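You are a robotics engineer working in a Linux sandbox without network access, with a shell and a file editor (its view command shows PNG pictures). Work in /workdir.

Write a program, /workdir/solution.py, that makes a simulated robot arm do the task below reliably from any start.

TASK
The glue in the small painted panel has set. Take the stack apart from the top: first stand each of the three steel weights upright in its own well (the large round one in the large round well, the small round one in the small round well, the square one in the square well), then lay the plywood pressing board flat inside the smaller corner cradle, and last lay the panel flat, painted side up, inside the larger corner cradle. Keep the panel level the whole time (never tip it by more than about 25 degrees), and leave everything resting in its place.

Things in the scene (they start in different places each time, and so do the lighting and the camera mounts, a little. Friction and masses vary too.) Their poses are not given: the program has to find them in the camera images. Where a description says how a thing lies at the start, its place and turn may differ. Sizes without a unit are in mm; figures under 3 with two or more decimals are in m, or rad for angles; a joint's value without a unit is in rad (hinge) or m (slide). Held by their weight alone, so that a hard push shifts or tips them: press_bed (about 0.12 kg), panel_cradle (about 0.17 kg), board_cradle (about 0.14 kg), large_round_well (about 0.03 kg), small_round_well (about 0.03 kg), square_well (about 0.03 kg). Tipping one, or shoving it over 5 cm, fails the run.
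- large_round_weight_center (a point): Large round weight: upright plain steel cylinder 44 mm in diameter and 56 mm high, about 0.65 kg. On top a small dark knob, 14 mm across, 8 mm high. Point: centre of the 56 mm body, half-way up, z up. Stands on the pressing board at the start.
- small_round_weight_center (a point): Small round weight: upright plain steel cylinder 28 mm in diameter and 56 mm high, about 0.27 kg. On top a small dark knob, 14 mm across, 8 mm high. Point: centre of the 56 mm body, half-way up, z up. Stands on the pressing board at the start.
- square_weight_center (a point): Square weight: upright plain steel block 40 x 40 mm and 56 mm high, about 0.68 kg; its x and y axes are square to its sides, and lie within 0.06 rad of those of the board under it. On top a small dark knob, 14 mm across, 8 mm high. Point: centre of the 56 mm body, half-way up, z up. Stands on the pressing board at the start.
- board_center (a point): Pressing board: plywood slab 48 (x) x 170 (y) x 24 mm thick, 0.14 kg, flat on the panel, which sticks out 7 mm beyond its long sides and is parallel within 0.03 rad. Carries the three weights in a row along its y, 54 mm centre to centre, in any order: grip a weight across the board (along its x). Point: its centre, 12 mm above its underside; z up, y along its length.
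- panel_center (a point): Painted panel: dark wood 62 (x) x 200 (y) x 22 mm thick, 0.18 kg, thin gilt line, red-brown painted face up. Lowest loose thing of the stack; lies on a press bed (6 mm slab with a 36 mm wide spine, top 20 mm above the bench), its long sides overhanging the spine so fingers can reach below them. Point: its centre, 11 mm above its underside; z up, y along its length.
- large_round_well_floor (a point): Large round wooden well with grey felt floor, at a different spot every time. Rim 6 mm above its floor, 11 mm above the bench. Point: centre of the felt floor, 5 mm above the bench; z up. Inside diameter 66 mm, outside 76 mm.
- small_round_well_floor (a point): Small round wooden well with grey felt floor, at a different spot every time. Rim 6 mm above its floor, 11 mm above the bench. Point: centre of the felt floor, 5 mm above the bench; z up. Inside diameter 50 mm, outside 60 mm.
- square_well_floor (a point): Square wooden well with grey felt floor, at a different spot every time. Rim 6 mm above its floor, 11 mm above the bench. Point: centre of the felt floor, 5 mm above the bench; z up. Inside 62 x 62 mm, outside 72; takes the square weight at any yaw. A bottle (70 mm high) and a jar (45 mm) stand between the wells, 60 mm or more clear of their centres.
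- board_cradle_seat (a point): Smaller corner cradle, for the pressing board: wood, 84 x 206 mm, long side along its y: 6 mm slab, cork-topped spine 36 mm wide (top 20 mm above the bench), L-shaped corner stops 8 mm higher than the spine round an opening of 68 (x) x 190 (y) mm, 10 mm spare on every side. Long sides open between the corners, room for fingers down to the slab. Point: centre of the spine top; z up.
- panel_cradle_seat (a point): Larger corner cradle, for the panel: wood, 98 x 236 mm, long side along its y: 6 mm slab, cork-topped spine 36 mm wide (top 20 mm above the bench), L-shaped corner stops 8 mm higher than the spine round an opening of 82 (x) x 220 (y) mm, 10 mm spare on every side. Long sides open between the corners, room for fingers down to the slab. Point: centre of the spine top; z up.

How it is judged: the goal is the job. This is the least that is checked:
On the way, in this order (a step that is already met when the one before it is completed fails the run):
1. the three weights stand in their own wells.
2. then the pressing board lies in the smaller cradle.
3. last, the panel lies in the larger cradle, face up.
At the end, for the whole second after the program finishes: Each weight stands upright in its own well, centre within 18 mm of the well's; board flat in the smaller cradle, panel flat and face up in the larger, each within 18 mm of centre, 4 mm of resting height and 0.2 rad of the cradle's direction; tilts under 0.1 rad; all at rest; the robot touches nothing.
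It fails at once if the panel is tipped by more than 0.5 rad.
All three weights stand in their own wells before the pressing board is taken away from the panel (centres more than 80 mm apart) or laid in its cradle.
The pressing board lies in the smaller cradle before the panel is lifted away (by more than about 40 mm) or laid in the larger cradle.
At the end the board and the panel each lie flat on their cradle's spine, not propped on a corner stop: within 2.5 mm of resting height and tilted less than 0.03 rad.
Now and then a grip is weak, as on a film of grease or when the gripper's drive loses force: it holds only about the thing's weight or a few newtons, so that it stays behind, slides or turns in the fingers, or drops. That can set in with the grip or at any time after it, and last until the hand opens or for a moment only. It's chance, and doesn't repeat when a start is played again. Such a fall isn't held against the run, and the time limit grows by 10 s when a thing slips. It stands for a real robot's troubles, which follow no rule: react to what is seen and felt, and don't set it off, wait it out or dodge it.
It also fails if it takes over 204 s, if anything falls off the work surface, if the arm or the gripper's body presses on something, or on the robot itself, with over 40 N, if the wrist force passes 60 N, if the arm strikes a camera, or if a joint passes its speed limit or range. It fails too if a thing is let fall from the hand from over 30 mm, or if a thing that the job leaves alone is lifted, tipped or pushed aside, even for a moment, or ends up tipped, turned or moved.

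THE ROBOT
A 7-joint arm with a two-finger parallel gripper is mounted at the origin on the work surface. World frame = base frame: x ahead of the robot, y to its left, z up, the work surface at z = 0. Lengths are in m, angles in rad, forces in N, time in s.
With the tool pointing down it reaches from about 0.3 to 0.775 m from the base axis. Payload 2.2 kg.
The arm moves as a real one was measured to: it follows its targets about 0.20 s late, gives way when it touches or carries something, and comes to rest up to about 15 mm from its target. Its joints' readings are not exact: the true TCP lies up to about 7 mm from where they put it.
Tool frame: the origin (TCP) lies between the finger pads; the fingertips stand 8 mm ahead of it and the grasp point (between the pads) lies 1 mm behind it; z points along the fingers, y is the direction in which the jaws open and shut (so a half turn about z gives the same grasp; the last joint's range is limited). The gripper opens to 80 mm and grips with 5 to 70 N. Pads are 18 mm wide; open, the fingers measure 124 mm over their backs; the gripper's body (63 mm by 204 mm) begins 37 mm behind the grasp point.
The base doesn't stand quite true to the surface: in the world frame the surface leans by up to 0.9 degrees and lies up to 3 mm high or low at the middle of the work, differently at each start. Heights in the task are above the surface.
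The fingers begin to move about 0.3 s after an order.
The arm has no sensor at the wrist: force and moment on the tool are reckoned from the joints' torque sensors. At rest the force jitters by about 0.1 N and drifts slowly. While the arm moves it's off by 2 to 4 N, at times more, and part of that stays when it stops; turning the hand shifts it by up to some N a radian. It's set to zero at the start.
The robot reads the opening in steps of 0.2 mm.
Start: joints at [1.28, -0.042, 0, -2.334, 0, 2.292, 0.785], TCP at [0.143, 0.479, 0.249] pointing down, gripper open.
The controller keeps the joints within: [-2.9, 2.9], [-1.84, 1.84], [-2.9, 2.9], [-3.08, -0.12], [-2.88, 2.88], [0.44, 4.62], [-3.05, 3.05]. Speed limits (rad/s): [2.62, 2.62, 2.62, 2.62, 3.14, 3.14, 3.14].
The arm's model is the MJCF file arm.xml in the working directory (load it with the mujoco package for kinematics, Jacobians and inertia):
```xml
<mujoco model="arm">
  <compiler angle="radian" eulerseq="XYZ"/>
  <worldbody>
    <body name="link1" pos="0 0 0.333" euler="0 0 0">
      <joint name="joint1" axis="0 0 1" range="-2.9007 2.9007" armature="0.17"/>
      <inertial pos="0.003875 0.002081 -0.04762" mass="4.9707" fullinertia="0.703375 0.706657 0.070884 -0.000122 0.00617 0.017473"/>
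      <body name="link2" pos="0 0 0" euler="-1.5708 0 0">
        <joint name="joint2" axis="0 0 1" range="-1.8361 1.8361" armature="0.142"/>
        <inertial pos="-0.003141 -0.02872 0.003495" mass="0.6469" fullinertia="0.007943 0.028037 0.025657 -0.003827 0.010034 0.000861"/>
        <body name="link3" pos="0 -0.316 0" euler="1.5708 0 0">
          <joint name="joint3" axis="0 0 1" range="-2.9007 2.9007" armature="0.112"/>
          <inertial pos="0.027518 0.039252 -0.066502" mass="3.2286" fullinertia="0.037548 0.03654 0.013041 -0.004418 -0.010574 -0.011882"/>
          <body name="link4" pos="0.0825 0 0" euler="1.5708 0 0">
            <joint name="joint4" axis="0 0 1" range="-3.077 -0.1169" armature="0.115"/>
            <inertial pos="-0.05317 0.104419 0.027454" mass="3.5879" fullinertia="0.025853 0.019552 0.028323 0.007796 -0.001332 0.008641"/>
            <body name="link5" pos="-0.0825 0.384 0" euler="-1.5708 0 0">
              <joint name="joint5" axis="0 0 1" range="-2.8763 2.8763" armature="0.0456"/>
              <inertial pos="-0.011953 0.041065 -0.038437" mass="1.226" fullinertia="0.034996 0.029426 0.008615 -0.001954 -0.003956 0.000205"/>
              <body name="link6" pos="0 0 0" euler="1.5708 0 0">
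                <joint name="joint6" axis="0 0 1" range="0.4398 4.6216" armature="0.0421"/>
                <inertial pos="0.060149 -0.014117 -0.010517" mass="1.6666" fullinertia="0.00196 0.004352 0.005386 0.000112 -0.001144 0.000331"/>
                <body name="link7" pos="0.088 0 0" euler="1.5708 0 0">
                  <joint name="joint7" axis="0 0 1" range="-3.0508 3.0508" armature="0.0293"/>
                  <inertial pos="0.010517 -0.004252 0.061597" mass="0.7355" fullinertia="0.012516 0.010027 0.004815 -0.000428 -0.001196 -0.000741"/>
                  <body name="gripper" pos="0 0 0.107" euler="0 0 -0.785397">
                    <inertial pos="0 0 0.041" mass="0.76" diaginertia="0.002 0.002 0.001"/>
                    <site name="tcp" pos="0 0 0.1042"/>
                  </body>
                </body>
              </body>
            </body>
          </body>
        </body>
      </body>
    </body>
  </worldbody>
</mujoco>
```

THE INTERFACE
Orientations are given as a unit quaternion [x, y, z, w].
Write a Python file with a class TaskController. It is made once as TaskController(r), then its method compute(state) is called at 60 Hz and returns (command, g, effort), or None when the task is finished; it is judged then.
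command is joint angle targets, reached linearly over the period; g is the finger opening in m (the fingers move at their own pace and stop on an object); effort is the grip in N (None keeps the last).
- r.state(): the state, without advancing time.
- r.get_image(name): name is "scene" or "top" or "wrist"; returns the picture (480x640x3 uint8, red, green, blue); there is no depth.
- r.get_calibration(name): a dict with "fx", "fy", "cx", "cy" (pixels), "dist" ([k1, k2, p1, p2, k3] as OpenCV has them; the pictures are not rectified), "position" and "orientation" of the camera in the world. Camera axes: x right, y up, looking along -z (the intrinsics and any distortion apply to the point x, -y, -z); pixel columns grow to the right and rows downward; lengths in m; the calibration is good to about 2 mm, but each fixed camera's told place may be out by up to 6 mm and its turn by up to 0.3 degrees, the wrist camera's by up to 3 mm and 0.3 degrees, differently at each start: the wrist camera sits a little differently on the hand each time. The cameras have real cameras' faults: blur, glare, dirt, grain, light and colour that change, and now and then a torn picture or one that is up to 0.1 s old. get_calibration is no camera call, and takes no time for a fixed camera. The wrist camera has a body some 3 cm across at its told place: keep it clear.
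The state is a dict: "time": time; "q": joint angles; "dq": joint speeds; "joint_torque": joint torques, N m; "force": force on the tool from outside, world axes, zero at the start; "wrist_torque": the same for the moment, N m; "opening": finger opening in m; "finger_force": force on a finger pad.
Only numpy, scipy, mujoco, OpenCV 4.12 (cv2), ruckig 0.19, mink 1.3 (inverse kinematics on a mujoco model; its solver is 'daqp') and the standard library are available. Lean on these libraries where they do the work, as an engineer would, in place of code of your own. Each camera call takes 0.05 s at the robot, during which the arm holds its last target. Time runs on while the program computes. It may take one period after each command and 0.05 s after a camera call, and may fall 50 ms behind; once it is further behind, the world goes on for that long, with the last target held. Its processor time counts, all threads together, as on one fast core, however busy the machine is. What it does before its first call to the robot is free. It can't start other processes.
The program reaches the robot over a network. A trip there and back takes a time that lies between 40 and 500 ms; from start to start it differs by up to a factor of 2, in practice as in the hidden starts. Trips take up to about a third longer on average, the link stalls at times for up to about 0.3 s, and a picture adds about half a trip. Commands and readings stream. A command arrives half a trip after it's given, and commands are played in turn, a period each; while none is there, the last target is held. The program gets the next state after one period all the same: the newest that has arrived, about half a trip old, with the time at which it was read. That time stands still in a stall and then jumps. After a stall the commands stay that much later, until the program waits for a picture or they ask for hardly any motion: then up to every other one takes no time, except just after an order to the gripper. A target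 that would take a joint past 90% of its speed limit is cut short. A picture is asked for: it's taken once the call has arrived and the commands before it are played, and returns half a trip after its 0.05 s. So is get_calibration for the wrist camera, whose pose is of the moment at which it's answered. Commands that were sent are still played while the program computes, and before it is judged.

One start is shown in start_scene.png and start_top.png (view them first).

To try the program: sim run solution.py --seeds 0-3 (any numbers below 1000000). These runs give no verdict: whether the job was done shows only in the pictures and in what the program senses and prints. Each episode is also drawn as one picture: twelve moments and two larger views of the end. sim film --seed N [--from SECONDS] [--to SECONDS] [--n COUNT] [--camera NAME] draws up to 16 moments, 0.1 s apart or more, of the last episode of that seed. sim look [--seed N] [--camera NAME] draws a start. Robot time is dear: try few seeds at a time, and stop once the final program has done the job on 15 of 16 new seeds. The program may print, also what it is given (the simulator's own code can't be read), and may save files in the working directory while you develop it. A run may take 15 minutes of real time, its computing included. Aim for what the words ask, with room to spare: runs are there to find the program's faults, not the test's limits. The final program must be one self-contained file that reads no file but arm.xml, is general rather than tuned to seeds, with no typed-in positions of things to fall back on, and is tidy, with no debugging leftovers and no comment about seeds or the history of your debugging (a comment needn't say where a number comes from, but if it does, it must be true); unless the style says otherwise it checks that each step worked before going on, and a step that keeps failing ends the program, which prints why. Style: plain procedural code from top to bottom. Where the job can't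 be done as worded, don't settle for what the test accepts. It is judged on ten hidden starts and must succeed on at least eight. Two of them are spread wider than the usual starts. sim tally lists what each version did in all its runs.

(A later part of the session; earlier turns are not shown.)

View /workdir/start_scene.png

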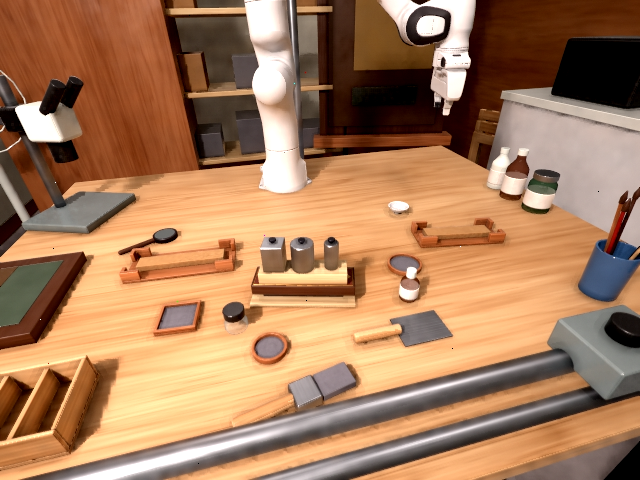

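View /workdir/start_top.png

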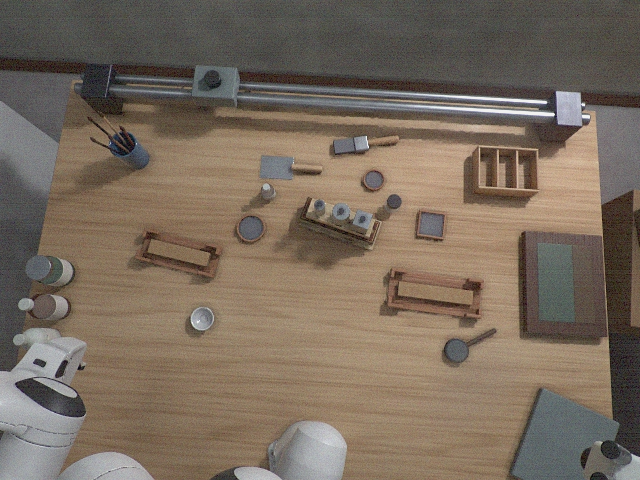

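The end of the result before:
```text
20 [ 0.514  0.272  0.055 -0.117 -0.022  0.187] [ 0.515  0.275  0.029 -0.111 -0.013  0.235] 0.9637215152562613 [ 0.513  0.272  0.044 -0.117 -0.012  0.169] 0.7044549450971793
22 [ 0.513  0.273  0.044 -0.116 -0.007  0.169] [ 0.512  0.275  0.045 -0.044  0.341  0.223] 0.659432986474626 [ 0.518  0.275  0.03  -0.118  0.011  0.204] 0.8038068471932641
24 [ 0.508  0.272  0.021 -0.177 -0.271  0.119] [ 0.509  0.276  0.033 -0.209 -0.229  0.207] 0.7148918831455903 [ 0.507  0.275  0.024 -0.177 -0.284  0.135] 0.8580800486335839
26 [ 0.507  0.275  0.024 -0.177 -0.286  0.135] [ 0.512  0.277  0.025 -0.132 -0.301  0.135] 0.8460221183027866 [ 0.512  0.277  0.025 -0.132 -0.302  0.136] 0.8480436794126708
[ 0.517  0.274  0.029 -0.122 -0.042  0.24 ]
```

```bash
cd /workdir; wc solution.py; awk 'length>120{print FILENAME": "FNR": "length}' solution.py; sed -n 1,480p solution.py
```

```bash
cd /workdir; sed -n 481,930p solution.py
```

```bash
cd /workdir; sed -n '931,$p' solution.py
```

```text
 1232  7459 60617 solution.py
"""Take a glue press apart: three weights to their wells, then board and panel to their cradles.

The top camera gives the rough layout. Each thing is then measured with the wrist camera by
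fitting its known shape to the picture, is set down by touch, and is looked at again.
Steps that move the arm are generators which yield one command per control period.

A pose is [x, y, z, yaw, pitch, roll]; for a thing, z is the height of its underside.
"""
import functools
import itertools
from collections import namedtuple
from types import SimpleNamespace

import cv2
import mink
import mujoco
import numpy as np
import ruckig
from scipy.spatial.transform import Rotation

cv2.setNumThreads(1)


Thing = namedtuple("Thing", "shape pose")


class Failure(Exception):
    """The job cannot go on; the message says why."""


# ---------------------------------------------------------------- shapes

def rectangle(width, length, x=0.0, y=0.0):
    return np.array([[1, 1], [-1, 1], [-1, -1], [1, -1]]) * [width / 2, length / 2] + [x, y]


def circle(diameter, y=0.0):
    angles = np.linspace(0, 2 * np.pi, 24, endpoint=False)
    return np.c_[np.cos(angles), np.sin(angles)] * diameter / 2 + [0, y]


def turn(angle):
    return np.array([[np.cos(angle), -np.sin(angle)], [np.sin(angle), np.cos(angle)]])


def wrap(angle, period):
    return (angle + period / 2) % period - period / 2


def rotation(pose):
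    return Rotation.from_euler("ZYX", pose[3:]).as_matrix()


def to_world(pose, points):
    return points @ rotation(pose).T + pose[:3]


def to_local(pose, points):
    return (points - pose[:3]) @ rotation(pose)


def level_pose(x, y, z, yaw):
    return np.array([x, y, z, yaw, 0.0, 0.0])


def at_height(pose, z):
    return np.r_[pose[:2], z, pose[3:]]


def distance(a, b):
    """Level distance between two poses."""
    return np.linalg.norm(a[:2] - b[:2])


def outline(polygon, z, spacing=0.004):
    """Points along a polygon at height z, and the direction of the edge at each."""
    points, directions = [], []
    for a, b in zip(polygon, np.roll(polygon, -1, axis=0)):
        length = np.linalg.norm(b - a)
        count = max(1, round(length / spacing))
        for k in range(count):
            points.append([*(a + (b - a) * (k + 0.5) / count), z])
            directions.append([*(b - a) / length, 0.0])
    return np.array(points), np.array(directions)


# Colours as features() gives them, relative to the bench: brightness, redness, warmth.
FELT = STEEL = (-0.2, -0.75, -0.75)
KNOB = (-0.6, -0.75, -0.75)
RIM = WOOD = (-0.38, 0.35, 0.11)
CORK = (-0.03, 0.18, 0.08)
PLYWOOD = (0.15, -0.25, 0.0)
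DARK_WOOD = (-0.9, 0.25, -0.15)
PAINT = (-0.7, 0.9, 0.0)
# How the inside of an outline usually differs from its outside.
GREYER, REDDER, LESS_RED = (0, -0.7, -0.7), (-0.5, 0.85, 0), (0, -1, 0)
DARKER, LIGHTER, EITHER = (-1, 0, 0), (1, 0, 0), (0, 0, 0)


def make_shape(kind, solids, edges, patches, patch_height, period, **sizes):
    """solids: convex prisms (polygon, bottom, top). edges: anticlockwise outlines (polygon, z,
    contrast) that show in a picture. patches: (polygon, colour) as seen from above, lying about
    patch_height up. period: the turn after which it looks the same, None if it is round."""
    points, directions = zip(*[outline(polygon, z) for polygon, z, _ in edges])
    contrasts = np.repeat([contrast for _, _, contrast in edges], [len(p) for p in points], axis=0)
    return SimpleNamespace(kind=kind, solids=solids, edges=edges, points=np.vstack(points),
                           directions=np.vstack(directions), contrasts=contrasts,
                           patches=patches, patch_height=patch_height, period=period, **sizes)


def weight_shape(polygon, width, mass, period):
    knob = circle(0.014)
    return make_shape("weight", [(polygon, 0, 0.056), (knob, 0.056, 0.064)],
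                      [(0.985 * polygon, 0.056, GREYER), (knob, 0.061, DARKER)],
                      [(polygon, STEEL), (knob, KNOB)], 0.058, period,
                      width=width, height=0.056, mass=mass)


def toppled_shape(weight):
    """A weight on its side, its knob towards +y."""
    body, knob = rectangle(weight.width, 0.056), rectangle(0.014, 0.008, 0, 0.032)
    axis = weight.width / 2
    top = weight.width if weight.period else axis      # a cylinder's outline is level with its axis
    return make_shape("toppled", [(body, 0, top)], [(body, top, EITHER), (knob, axis, DARKER)],
                      [(knob, KNOB), (body, STEEL)], top, 2 * np.pi, width=weight.width, mass=weight.mass)


def well_shape(inside, outside, period):
    return make_shape("well", [(outside, 0, 0.011)], [(inside, 0.011, LESS_RED), (outside, 0.011, EITHER)],
                      [(outside, RIM), (inside, FELT)], 0.009, period, seat=0.005)


def cradle_shape(width, length):
    slab, spine = rectangle(width, length), rectangle(0.036, length - 0.046)
    solids = [(slab, 0, 0.006), (spine, 0.006, 0.020)]
    edges = [(slab, 0.006, REDDER), (spine, 0.020, LIGHTER)]
    for sx, sy in itertools.product((-1, 1), repeat=2):
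        for w, l in ((0.008, 0.038), (0.024, 0.008)):
            solids.append((rectangle(w, l, sx * (width - w) / 2, sy * (length - l) / 2), 0.006, 0.028))
        stop = np.array([[0, 0], [24, 0], [24, 8], [8, 8], [8, 38], [0, 38]]) / 1000
        edges.append((([width / 2, length / 2] - stop) * [sx, sy], 0.028, EITHER))
    return make_shape("cradle", solids, edges, [(slab, WOOD), (spine, CORK)], 0.018, np.pi, seat=0.020)


def slab_shape(width, length, height, mass, contrast, patches, lines=()):
    polygon = rectangle(width, length)
    edges = [(line, height, sense) for line, sense in ((polygon, contrast), *lines)]
    return make_shape("slab", [(polygon, 0, height)], edges, patches, height, np.pi,
                      width=width, length=length, height=height, mass=mass)


GILT_LINE = ((rectangle(0.0554, 0.1930), LIGHTER), (rectangle(0.0526, 0.1904), DARKER))
SHAPES = {
    "large weight": weight_shape(circle(0.044), 0.044, 0.65, None),
    "small weight": weight_shape(circle(0.028), 0.028, 0.27, None),
    "square weight": weight_shape(rectangle(0.040, 0.040), 0.040, 0.68, np.pi / 2),
    "board": slab_shape(0.048, 0.170, 0.024, 0.14, LIGHTER,
                        [(rectangle(0.058, 0.184), DARK_WOOD), (rectangle(0.048, 0.170), PLYWOOD)]),
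    "panel": slab_shape(0.062, 0.200, 0.022, 0.18, DARKER,
                        [(rectangle(0.062, 0.200), DARK_WOOD), (rectangle(0.050, 0.188), PAINT)], GILT_LINE),
    "large well": well_shape(circle(0.066), circle(0.076), None),
    "small well": well_shape(circle(0.050), circle(0.060), None),
    "square well": well_shape(rectangle(0.062, 0.062), rectangle(0.072, 0.072), np.pi / 2),
    "board cradle": cradle_shape(0.084, 0.206),
    "panel cradle": cradle_shape(0.098, 0.236),
    "press bed": make_shape("clutter", [(rectangle(0.080, 0.215), 0, 0.006), (rectangle(0.036, 0.190), 0.006, 0.020)],
                            [(rectangle(0.080, 0.215), 0.006, EITHER)], [], 0.006, np.pi),
    "bottle": make_shape("clutter", [(circle(0.036), 0, 0.050), (circle(0.020), 0.050, 0.070)],
                         [(circle(0.020), 0.070, LIGHTER)],
                         [(circle(0.032), (-0.2, -0.2, -0.35)), (circle(0.016), (0.3, -0.7, -0.7))], 0.060, None),
    "jar": make_shape("clutter", [(circle(0.038), 0, 0.045)], [(circle(0.038), 0.045, DARKER)],
                      [(circle(0.036), (-1.0, -0.5, -0.7))], 0.045, None),
}
HOMES = {"large weight": "large well", "small weight": "small well", "square weight": "square well",
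         "board": "board cradle", "panel": "panel cradle"}
WEIGHTS = ("large weight", "small weight", "square weight")
TOPPLED = {name: toppled_shape(SHAPES[name]) for name in WEIGHTS}
ROW = (-0.054, 0.0, 0.054)      # places of the weights along the board
PANEL_Z, BOARD_Z, WEIGHT_Z = 0.020, 0.042, 0.066      # undersides in the stack


def row_shape(order):
    """The three weights as one shape, standing along the board in the given order."""
    solids = [(polygon + [0, y], bottom, top)
              for name, y in zip(order, ROW) for polygon, bottom, top in SHAPES[name].solids]
    patches = [(polygon + [0, y], colour)
               for name, y in zip(order, ROW) for polygon, colour in SHAPES[name].patches]
    edges = [(polygon + [0, y], z, contrast)
             for name, y in zip(order, ROW) for polygon, z, contrast in SHAPES[name].edges]
    return make_shape("stack", solids, edges, patches, 0.058, 2 * np.pi)


# ---------------------------------------------------------------- pictures

REACH = (0.28, 0.78)


def features(image):
    """Log brightness and two log colour ratios; the ratios hardly change in shadow."""
    log = np.log(image.astype(np.float32) + 8)
    return np.dstack([log.mean(axis=2), 3 * (log[..., 0] - log[..., 1]), 1.3 * (log[..., 0] - log[..., 2])])


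def make_view(image, calibration):
    c = calibration
    return SimpleNamespace(
        features=features(image), position=np.array(c["position"]),
        axes=Rotation.from_quat(c["orientation"]).as_matrix() * [1, -1, -1],
        focal=np.array([c["fx"], c["fy"]]), centre=np.array([c["cx"], c["cy"]]), distortion=c["dist"])


def project(view, points):
    """Pixels of world points (cv2.projectPoints' lens model, without its slow Jacobian)."""
    local = (points - view.position) @ view.axes
    depth = np.maximum(local[..., 2], 0.01)
    x, y = local[..., 0] / depth, local[..., 1] / depth
    k1, k2, p1, p2, k3 = view.distortion
    r2 = np.minimum(x * x + y * y, 1.2)
    gain = 1 + r2 * (k1 + r2 * (k2 + r2 * k3))
    return np.stack([x * gain + 2 * p1 * x * y + p2 * (r2 + 2 * x * x),
                     y * gain + 2 * p2 * x * y + p1 * (r2 + 2 * y * y)], axis=-1) * view.focal + view.centre


def sample(image, pixels):
    return cv2.remap(image, pixels.astype(np.float32), None, cv2.INTER_LINEAR, borderMode=cv2.BORDER_REPLICATE)


def plan_view(view, z, low, high, step):
    """The features resampled on the level plane at height z; columns run along x, rows along y."""
    x, y = np.meshgrid(np.arange(low[0], high[0], step), np.arange(low[1], high[1], step))
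    pixels = project(view, np.dstack([x, y, np.full_like(x, z)]))
    pixels_per_step = step * view.focal[0] / (view.position[2] - z)
    return sample(cv2.GaussianBlur(view.features, (0, 0), 0.4 * pixels_per_step), pixels)


def draw_template(patches, yaw, step, margin):
    polygons = [polygon @ turn(yaw).T for polygon, _ in patches]
    half = np.ceil((np.abs(np.vstack(polygons)).max(axis=0) + margin) / step).astype(int)
    size = 2 * half + 1
    fine = np.zeros((4 * size[1], 4 * size[0], 3), np.float32)
    for polygon, (_, colour) in zip(polygons, patches):
        cv2.fillConvexPoly(fine, np.round((polygon / step + half + 0.5) * 4 - 0.5).astype(np.int32), colour)
    return cv2.resize(fine, tuple(size), interpolation=cv2.INTER_AREA)


def correlate(plan, template):
    """Normalised correlation with the template centred on each cell of the plan."""
    rows, columns = template.shape[0] // 2, template.shape[1] // 2
    scores = cv2.matchTemplate(plan, template, cv2.TM_CCOEFF_NORMED)
    return np.pad(scores, ((rows, rows), (columns, columns)), constant_values=-1)


def best_peaks(scores, yaws, low, step, z, count):
    """(score, pose) of the best separate peaks within the arm's reach; one score map per yaw."""
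    best, which = np.max(scores, axis=0), np.argmax(scores, axis=0)
    rows, columns = np.indices(best.shape)
    radius = np.hypot(low[0] + step * columns, low[1] + step * rows)
    best[(radius < REACH[0]) | (radius > REACH[1])] = -1
    peaks = []
    for _ in range(count):
        _, score, _, cell = cv2.minMaxLoc(best)
        peaks.append((score, level_pose(*(low + step * np.array(cell)), z, yaws[which[cell[::-1]]])))
        cv2.circle(best, cell, int(0.045 / step), -1, -1)
    return peaks


def match_shape(view, shape, z, low, high, yaws, step, count=1):
    """Best places, by colour pattern, for a shape standing at height z with its centre in a region."""
    yaws = yaws if shape.period else [0.0]
    templates = [draw_template(shape.patches, yaw, step, 0.011) for yaw in yaws]
    border = np.max([t.shape[1::-1] for t in templates], axis=0) // 2 * step
    low, high = low - border, high + border + step
    plan = plan_view(view, z + shape.patch_height, low, high, step)
    rows, columns = np.round(border[::-1] / step).astype(int)
    scores = [correlate(plan, t)[rows:-rows, columns:-columns] for t in templates]
    return best_peaks(scores, yaws, low + border, step, z, count)


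def all_yaws(shape, degrees):
    half = (shape.period or 1) / 2
    return np.arange(-half, half, np.radians(degrees))


def hidden(view, points, things):
    """Which world points lie behind a solid of one of the things."""
    result = np.zeros(len(points), bool)
    for shape, pose in things:
        start = to_local(pose, points)
        ray = to_local(pose, view.position) - start
        for polygon, bottom, top in shape.solids:
            side = np.roll(polygon, -1, axis=0) - polygon
            normals = np.c_[side[:, 1], -side[:, 0]] / np.linalg.norm(side, axis=1)[:, None]
            offsets = np.r_[np.sum(normals * polygon, axis=1), top, -bottom] - 0.0002
            normals = np.vstack([np.c_[normals, np.zeros(len(side))], [0, 0, 1], [0, 0, -1]])
            rate = ray @ normals.T + 1e-12
            crossing = (offsets - start @ normals.T) / rate
            enter = np.where(rate < 0, crossing, 0).max(axis=1)
            result |= np.maximum(enter, 0) < np.where(rate > 0, crossing, 1).min(axis=1)
    return result


def in_clear_view(pixels):
    """Which wrist-camera pixels are inside the picture and not on the open fingers."""
    u, v = pixels.T
    return (u > 6) & (u < 633) & (v > 6) & (v < 473) & ~((v > 355) & ((u < 170) | (u > 425)))


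def visible_edges(view, shape, pose, others):
    world = to_world(pose, shape.points)
    return in_clear_view(project(view, world)) & ~hidden(view, world, [(shape, pose), *others])


def edge_normals(view, pose, points, directions):
    """Pixels of a shape's edge points, and the inward normals there."""
    pixels = project(view, to_world(pose, points))
    tangents = project(view, to_world(pose, points + 0.001 * directions)) - pixels
    return pixels, tangents[:, ::-1] * [1, -1] / (np.linalg.norm(tangents, axis=1)[:, None] + 1e-9)


def edge_contrast(change, expected):
    """Size of a change of features across an edge, discounted if it goes the wrong way."""
    return np.linalg.norm(change, axis=-1) + 0.85 * np.minimum(np.sum(change * expected, axis=-1), 0)


def slide_outline(view, shape, guess, reach, step=0.001):
    """The sideways shift of a shape that lays most of its outline on edges of the picture: (score, pose)."""
    grid = np.arange(-reach, reach, step)
    shifts = np.array(list(itertools.product(grid, grid, [0.0])))
    keep = slice(None, None, max(1, len(shape.points) // 60))
    _, normals = edge_normals(view, guess, shape.points[keep], shape.directions[keep])
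    pixels = project(view, to_world(guess, shape.points[keep]) + shifts[:, None])
    blur = 0.5 + 500 * step
    smooth = cv2.GaussianBlur(view.features, (0, 0), blur)
    change = sample(smooth, pixels + 2 * blur * normals) - sample(smooth, pixels - 2 * blur * normals)
    contrast = edge_contrast(change, shape.contrasts[keep])
    scores = np.mean(contrast / (contrast + 0.2), axis=1)
    return scores.max(), guess + np.r_[shifts[scores.argmax()], 0, 0, 0]


def find_edges(view, pixels, normals, expected, reach):
    """Offset along each inward normal to the most likely edge within reach pixels, and its contrast."""
    steps = np.arange(-reach - 2, reach + 3)
    line = pixels[:, None] + steps[None, :, None] * normals[:, None]
    along = normals[:, None, ::-1] * [1, -1]
    profile = np.mean([sample(view.features, line + k * along) for k in (-2, -1, 0, 1, 2)], axis=0)
    contrast = edge_contrast(profile[:, 2:] - profile[:, :-2], expected[:, None])
    inner, offsets = contrast[:, 1:-1], steps[2:-2]
    is_peak = (inner >= contrast[:, :-2]) & (inner >= contrast[:, 2:])
    best = np.argmax(is_peak * np.sqrt(inner) * np.exp(-0.5 * (offsets / reach) ** 2), axis=1)
    rows = np.arange(len(pixels))
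    before, peak, after = (contrast[rows, best + k] for k in range(3))
    fraction = np.clip(0.5 * (before - after) / (before - 2 * peak + after - 1e-6), -0.5, 0.5)
    return offsets[best] + fraction, peak * is_peak[rows, best]


def fit_edges(view, shape, guess, others, z_sigma, tilt_sigma, reaches):
    """Fit a shape's edges to a wrist picture. Returns the pose and the share of edges found,
    in which the short ends of a long thing count as much as its sides."""
    sigma = np.array([0.02, 0.02, z_sigma, 0.2 if shape.period else 1e-4, tilt_sigma, tilt_sigma])
    seen = visible_edges(view, shape, guess, others)
    if seen.mean() < 0.3:
        return guess, 0.0
    points, directions = shape.points[seen], shape.directions[seen]
    pose = guess.copy()
    for reach in reaches:
        pixels, normals = edge_normals(view, pose, points, directions)
        offsets, contrast = find_edges(view, pixels, normals, shape.contrasts[seen], reach)
        moved = [project(view, to_world(pose + nudge, points)) - pixels for nudge in 1e-5 * np.eye(6)]
        jacobian = np.sum(np.array(moved) * normals, axis=2).T / 1e-5
        change = np.zeros(6)
        for scale in (reach, reach / 2, reach / 3, reach / 4):
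            errors = offsets - jacobian @ change
            trust = 0.1 * np.minimum(contrast / 0.2, 1) / (1 + (errors / scale) ** 2) ** 2
            change = np.linalg.solve(jacobian.T * trust @ jacobian + np.diag(sigma ** -2.0),
                                     jacobian.T * trust @ offsets + (guess - pose) / sigma ** 2)
        pose = pose + change
    found = (np.abs(offsets - jacobian @ change) < 1.5) & (contrast > 0.08)
    crosswise = np.abs(directions[:, 0]) > 0.7
    support = np.sqrt(np.prod([found[k].sum() / max(k.sum(), 1) for k in (crosswise, ~crosswise)]))
    if shape.kind == "toppled":      # three sides of its outline also fit the felt of an empty well
        sides = [directions[:, 1] * sign > 0.7 for sign in (-1, 1)]
        support *= min([1.0] + [found[k].mean() / 0.5 for k in sides if k.any()])
    return pose, support


def along_sight(view, shape, pose, dz):
    """The pose raised by dz, moved so that it stays at the same place in the picture."""
    sight = to_world(pose, np.array([0, 0, shape.patch_height])) - view.position
    return pose + np.r_[sight / sight[2] * dz, 0, 0, 0]


def measure(view, shape, guess, others=(), reach=0.03, yaw_reach=0.14, z_sigma=0.01):
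    """Find a shape near a guess in a wrist picture: (pose, colour score, share of edges found)."""
    yaws = guess[3] + np.linspace(-yaw_reach, yaw_reach, 2 * round(yaw_reach / 0.05) + 1)
    (score, rough), = match_shape(view, shape, guess[2], guess[:2] - reach, guess[:2] + reach, yaws, 0.002)
    rough[4:] = guess[4:]
    fits = [fit_edges(view, shape, along_sight(view, shape, rough, dz), others, z_sigma, 0.002,
                      (10, 8, 6, 4, 3, 3)) for dz in (0, -0.7 * z_sigma, 0.7 * z_sigma)]
    # Colour misleads where steel stands on felt, so the outline is also searched for by itself.
    for start in (guess, np.r_[guess[:2], fits[0][0][2:]]):
        _, start = slide_outline(view, shape, start, min(reach, 0.02))
        fits.append(fit_edges(view, shape, start, others, z_sigma, 0.002, (4, 3, 3)))
    pose, support = max(fits, key=lambda fit: fit[1])
    return pose, score, support


def polish_leaning(view, shape, pose, others):
    """Refit a leaning slab from nearby heights and slopes, which one picture tells apart only weakly."""
    best = pose, 0.0
    for _ in range(3):
        starts = [along_sight(view, shape, best[0], dz) + [0, 0, 0, 0, 0, roll] for dz, roll in
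                  ((0, 0), (-0.02, 0), (-0.01, 0), (0.01, 0), (0.02, 0), (0, -0.07), (0, 0.07))]
        fits = [fit_edges(view, shape, start, others, 0.02, 0.15, (6, 4, 3, 3)) for start in starts]
        best = max([best, *fits], key=lambda fit: fit[1])
    return best


def measure_leaning(view, shape, guess, others):
    """Find a slab that may lean on other things near a rough guess: (pose, share of edges found)."""
    rim = make_shape("slab", shape.solids, shape.edges[:1], shape.patches, shape.height, shape.period)
    starts = [along_sight(view, shape, guess, dz) + [0, 0, 0, yaw, 0, roll] for dz, yaw, roll in itertools.product(
        (-0.02, 0.005, 0.03), (-0.16, -0.08, 0, 0.08, 0.16), (-0.3, -0.15, 0, 0.15, 0.3))]
    slid = sorted((slide_outline(view, rim, start, 0.045, 0.004) for start in starts), key=lambda s: -s[0])
    fits = [fit_edges(view, rim, start, others, 0.02, 0.15, (10, 8, 6, 4)) for _, start in slid[:8]]
    fits = [fit_edges(view, shape, start, others, 0.02, 0.15, (6, 4, 3, 3)) for start, _ in fits]
    return polish_leaning(view, shape, max(fits, key=lambda fit: fit[1])[0], others)


# ---------------------------------------------------------------- rough layout

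BENCH_LOW, BENCH_HIGH = np.array([0.22, -0.52]), np.array([0.80, 0.52])


def flatten(view):
    """The view without slow changes of light and colour across the picture."""
    flat = view.features - cv2.GaussianBlur(view.features, (0, 0), 0.032 * view.focal[0] / view.position[2])
    return SimpleNamespace(**{**vars(view), "features": flat})


def stack_candidates(view):
    """Places where three dark knobs on grey stand in a row."""
    step = 0.0025
    plan = plan_view(view, WEIGHT_Z + 0.060, BENCH_LOW, BENCH_HIGH, step)
    spot = draw_template([(circle(0.014), DARKER)], 0, step, 0.005)
    grey = cv2.GaussianBlur(-plan[..., 2], (0, 0), 3)
    grey = np.clip(grey / np.percentile(grey, 99), 0, 1)
    knobs = np.maximum(correlate(plan[..., 0].copy(), spot[..., 0].copy()), 0) * np.sqrt(grey)
    knobs = cv2.dilate(knobs, np.ones((3, 3)))
    yaws = np.radians(np.arange(-90, 90, 3))
    scores = [np.cbrt(np.prod([cv2.warpAffine(knobs, np.c_[np.eye(2), turn(yaw) @ [0, y] / step], knobs.shape[::-1])
                               for y in ROW], axis=0)) for yaw in yaws]
    return best_peaks(scores, yaws, BENCH_LOW, step, WEIGHT_Z, 4)


def candidates(views, name):
    """Likely poses of a thing anywhere on the bench, best first, from views high above it."""
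    peaks = []
    for view in views:
        if name == "stack":
            peaks += stack_candidates(view)
        else:
            shape = SHAPES[name]
            step, degrees = (0.005, 6) if shape.kind == "cradle" else (0.003, 15)
            peaks += match_shape(view, shape, 0.0, BENCH_LOW, BENCH_HIGH, all_yaws(shape, degrees), step, 4)
    return [pose for _, pose in sorted(peaks, key=lambda peak: -peak[0])]


def clear_spot(view):
    """The place in easy reach that is farthest from anything not coloured like the bench."""
    step = 0.005
    plan = plan_view(view, 0.01, BENCH_LOW, BENCH_HIGH, step)
    bare = np.linalg.norm(plan * [0.5, 1, 1], axis=2) < 0.22
    room = cv2.distanceTransform(bare.astype(np.uint8), cv2.DIST_L2, 5)
    rows, columns = np.indices(room.shape)
    x, y = BENCH_LOW[0] + step * columns, BENCH_LOW[1] + step * rows
    room[(np.hypot(x, y) < 0.35) | (np.hypot(x, y) > 0.60) | (np.abs(y) > 0.35) | (x < 0.30)] = 0
    return level_pose(x.flat[room.argmax()], y.flat[room.argmax()], 0.0, 0.0)


def changed_spots(before, after, known):
```

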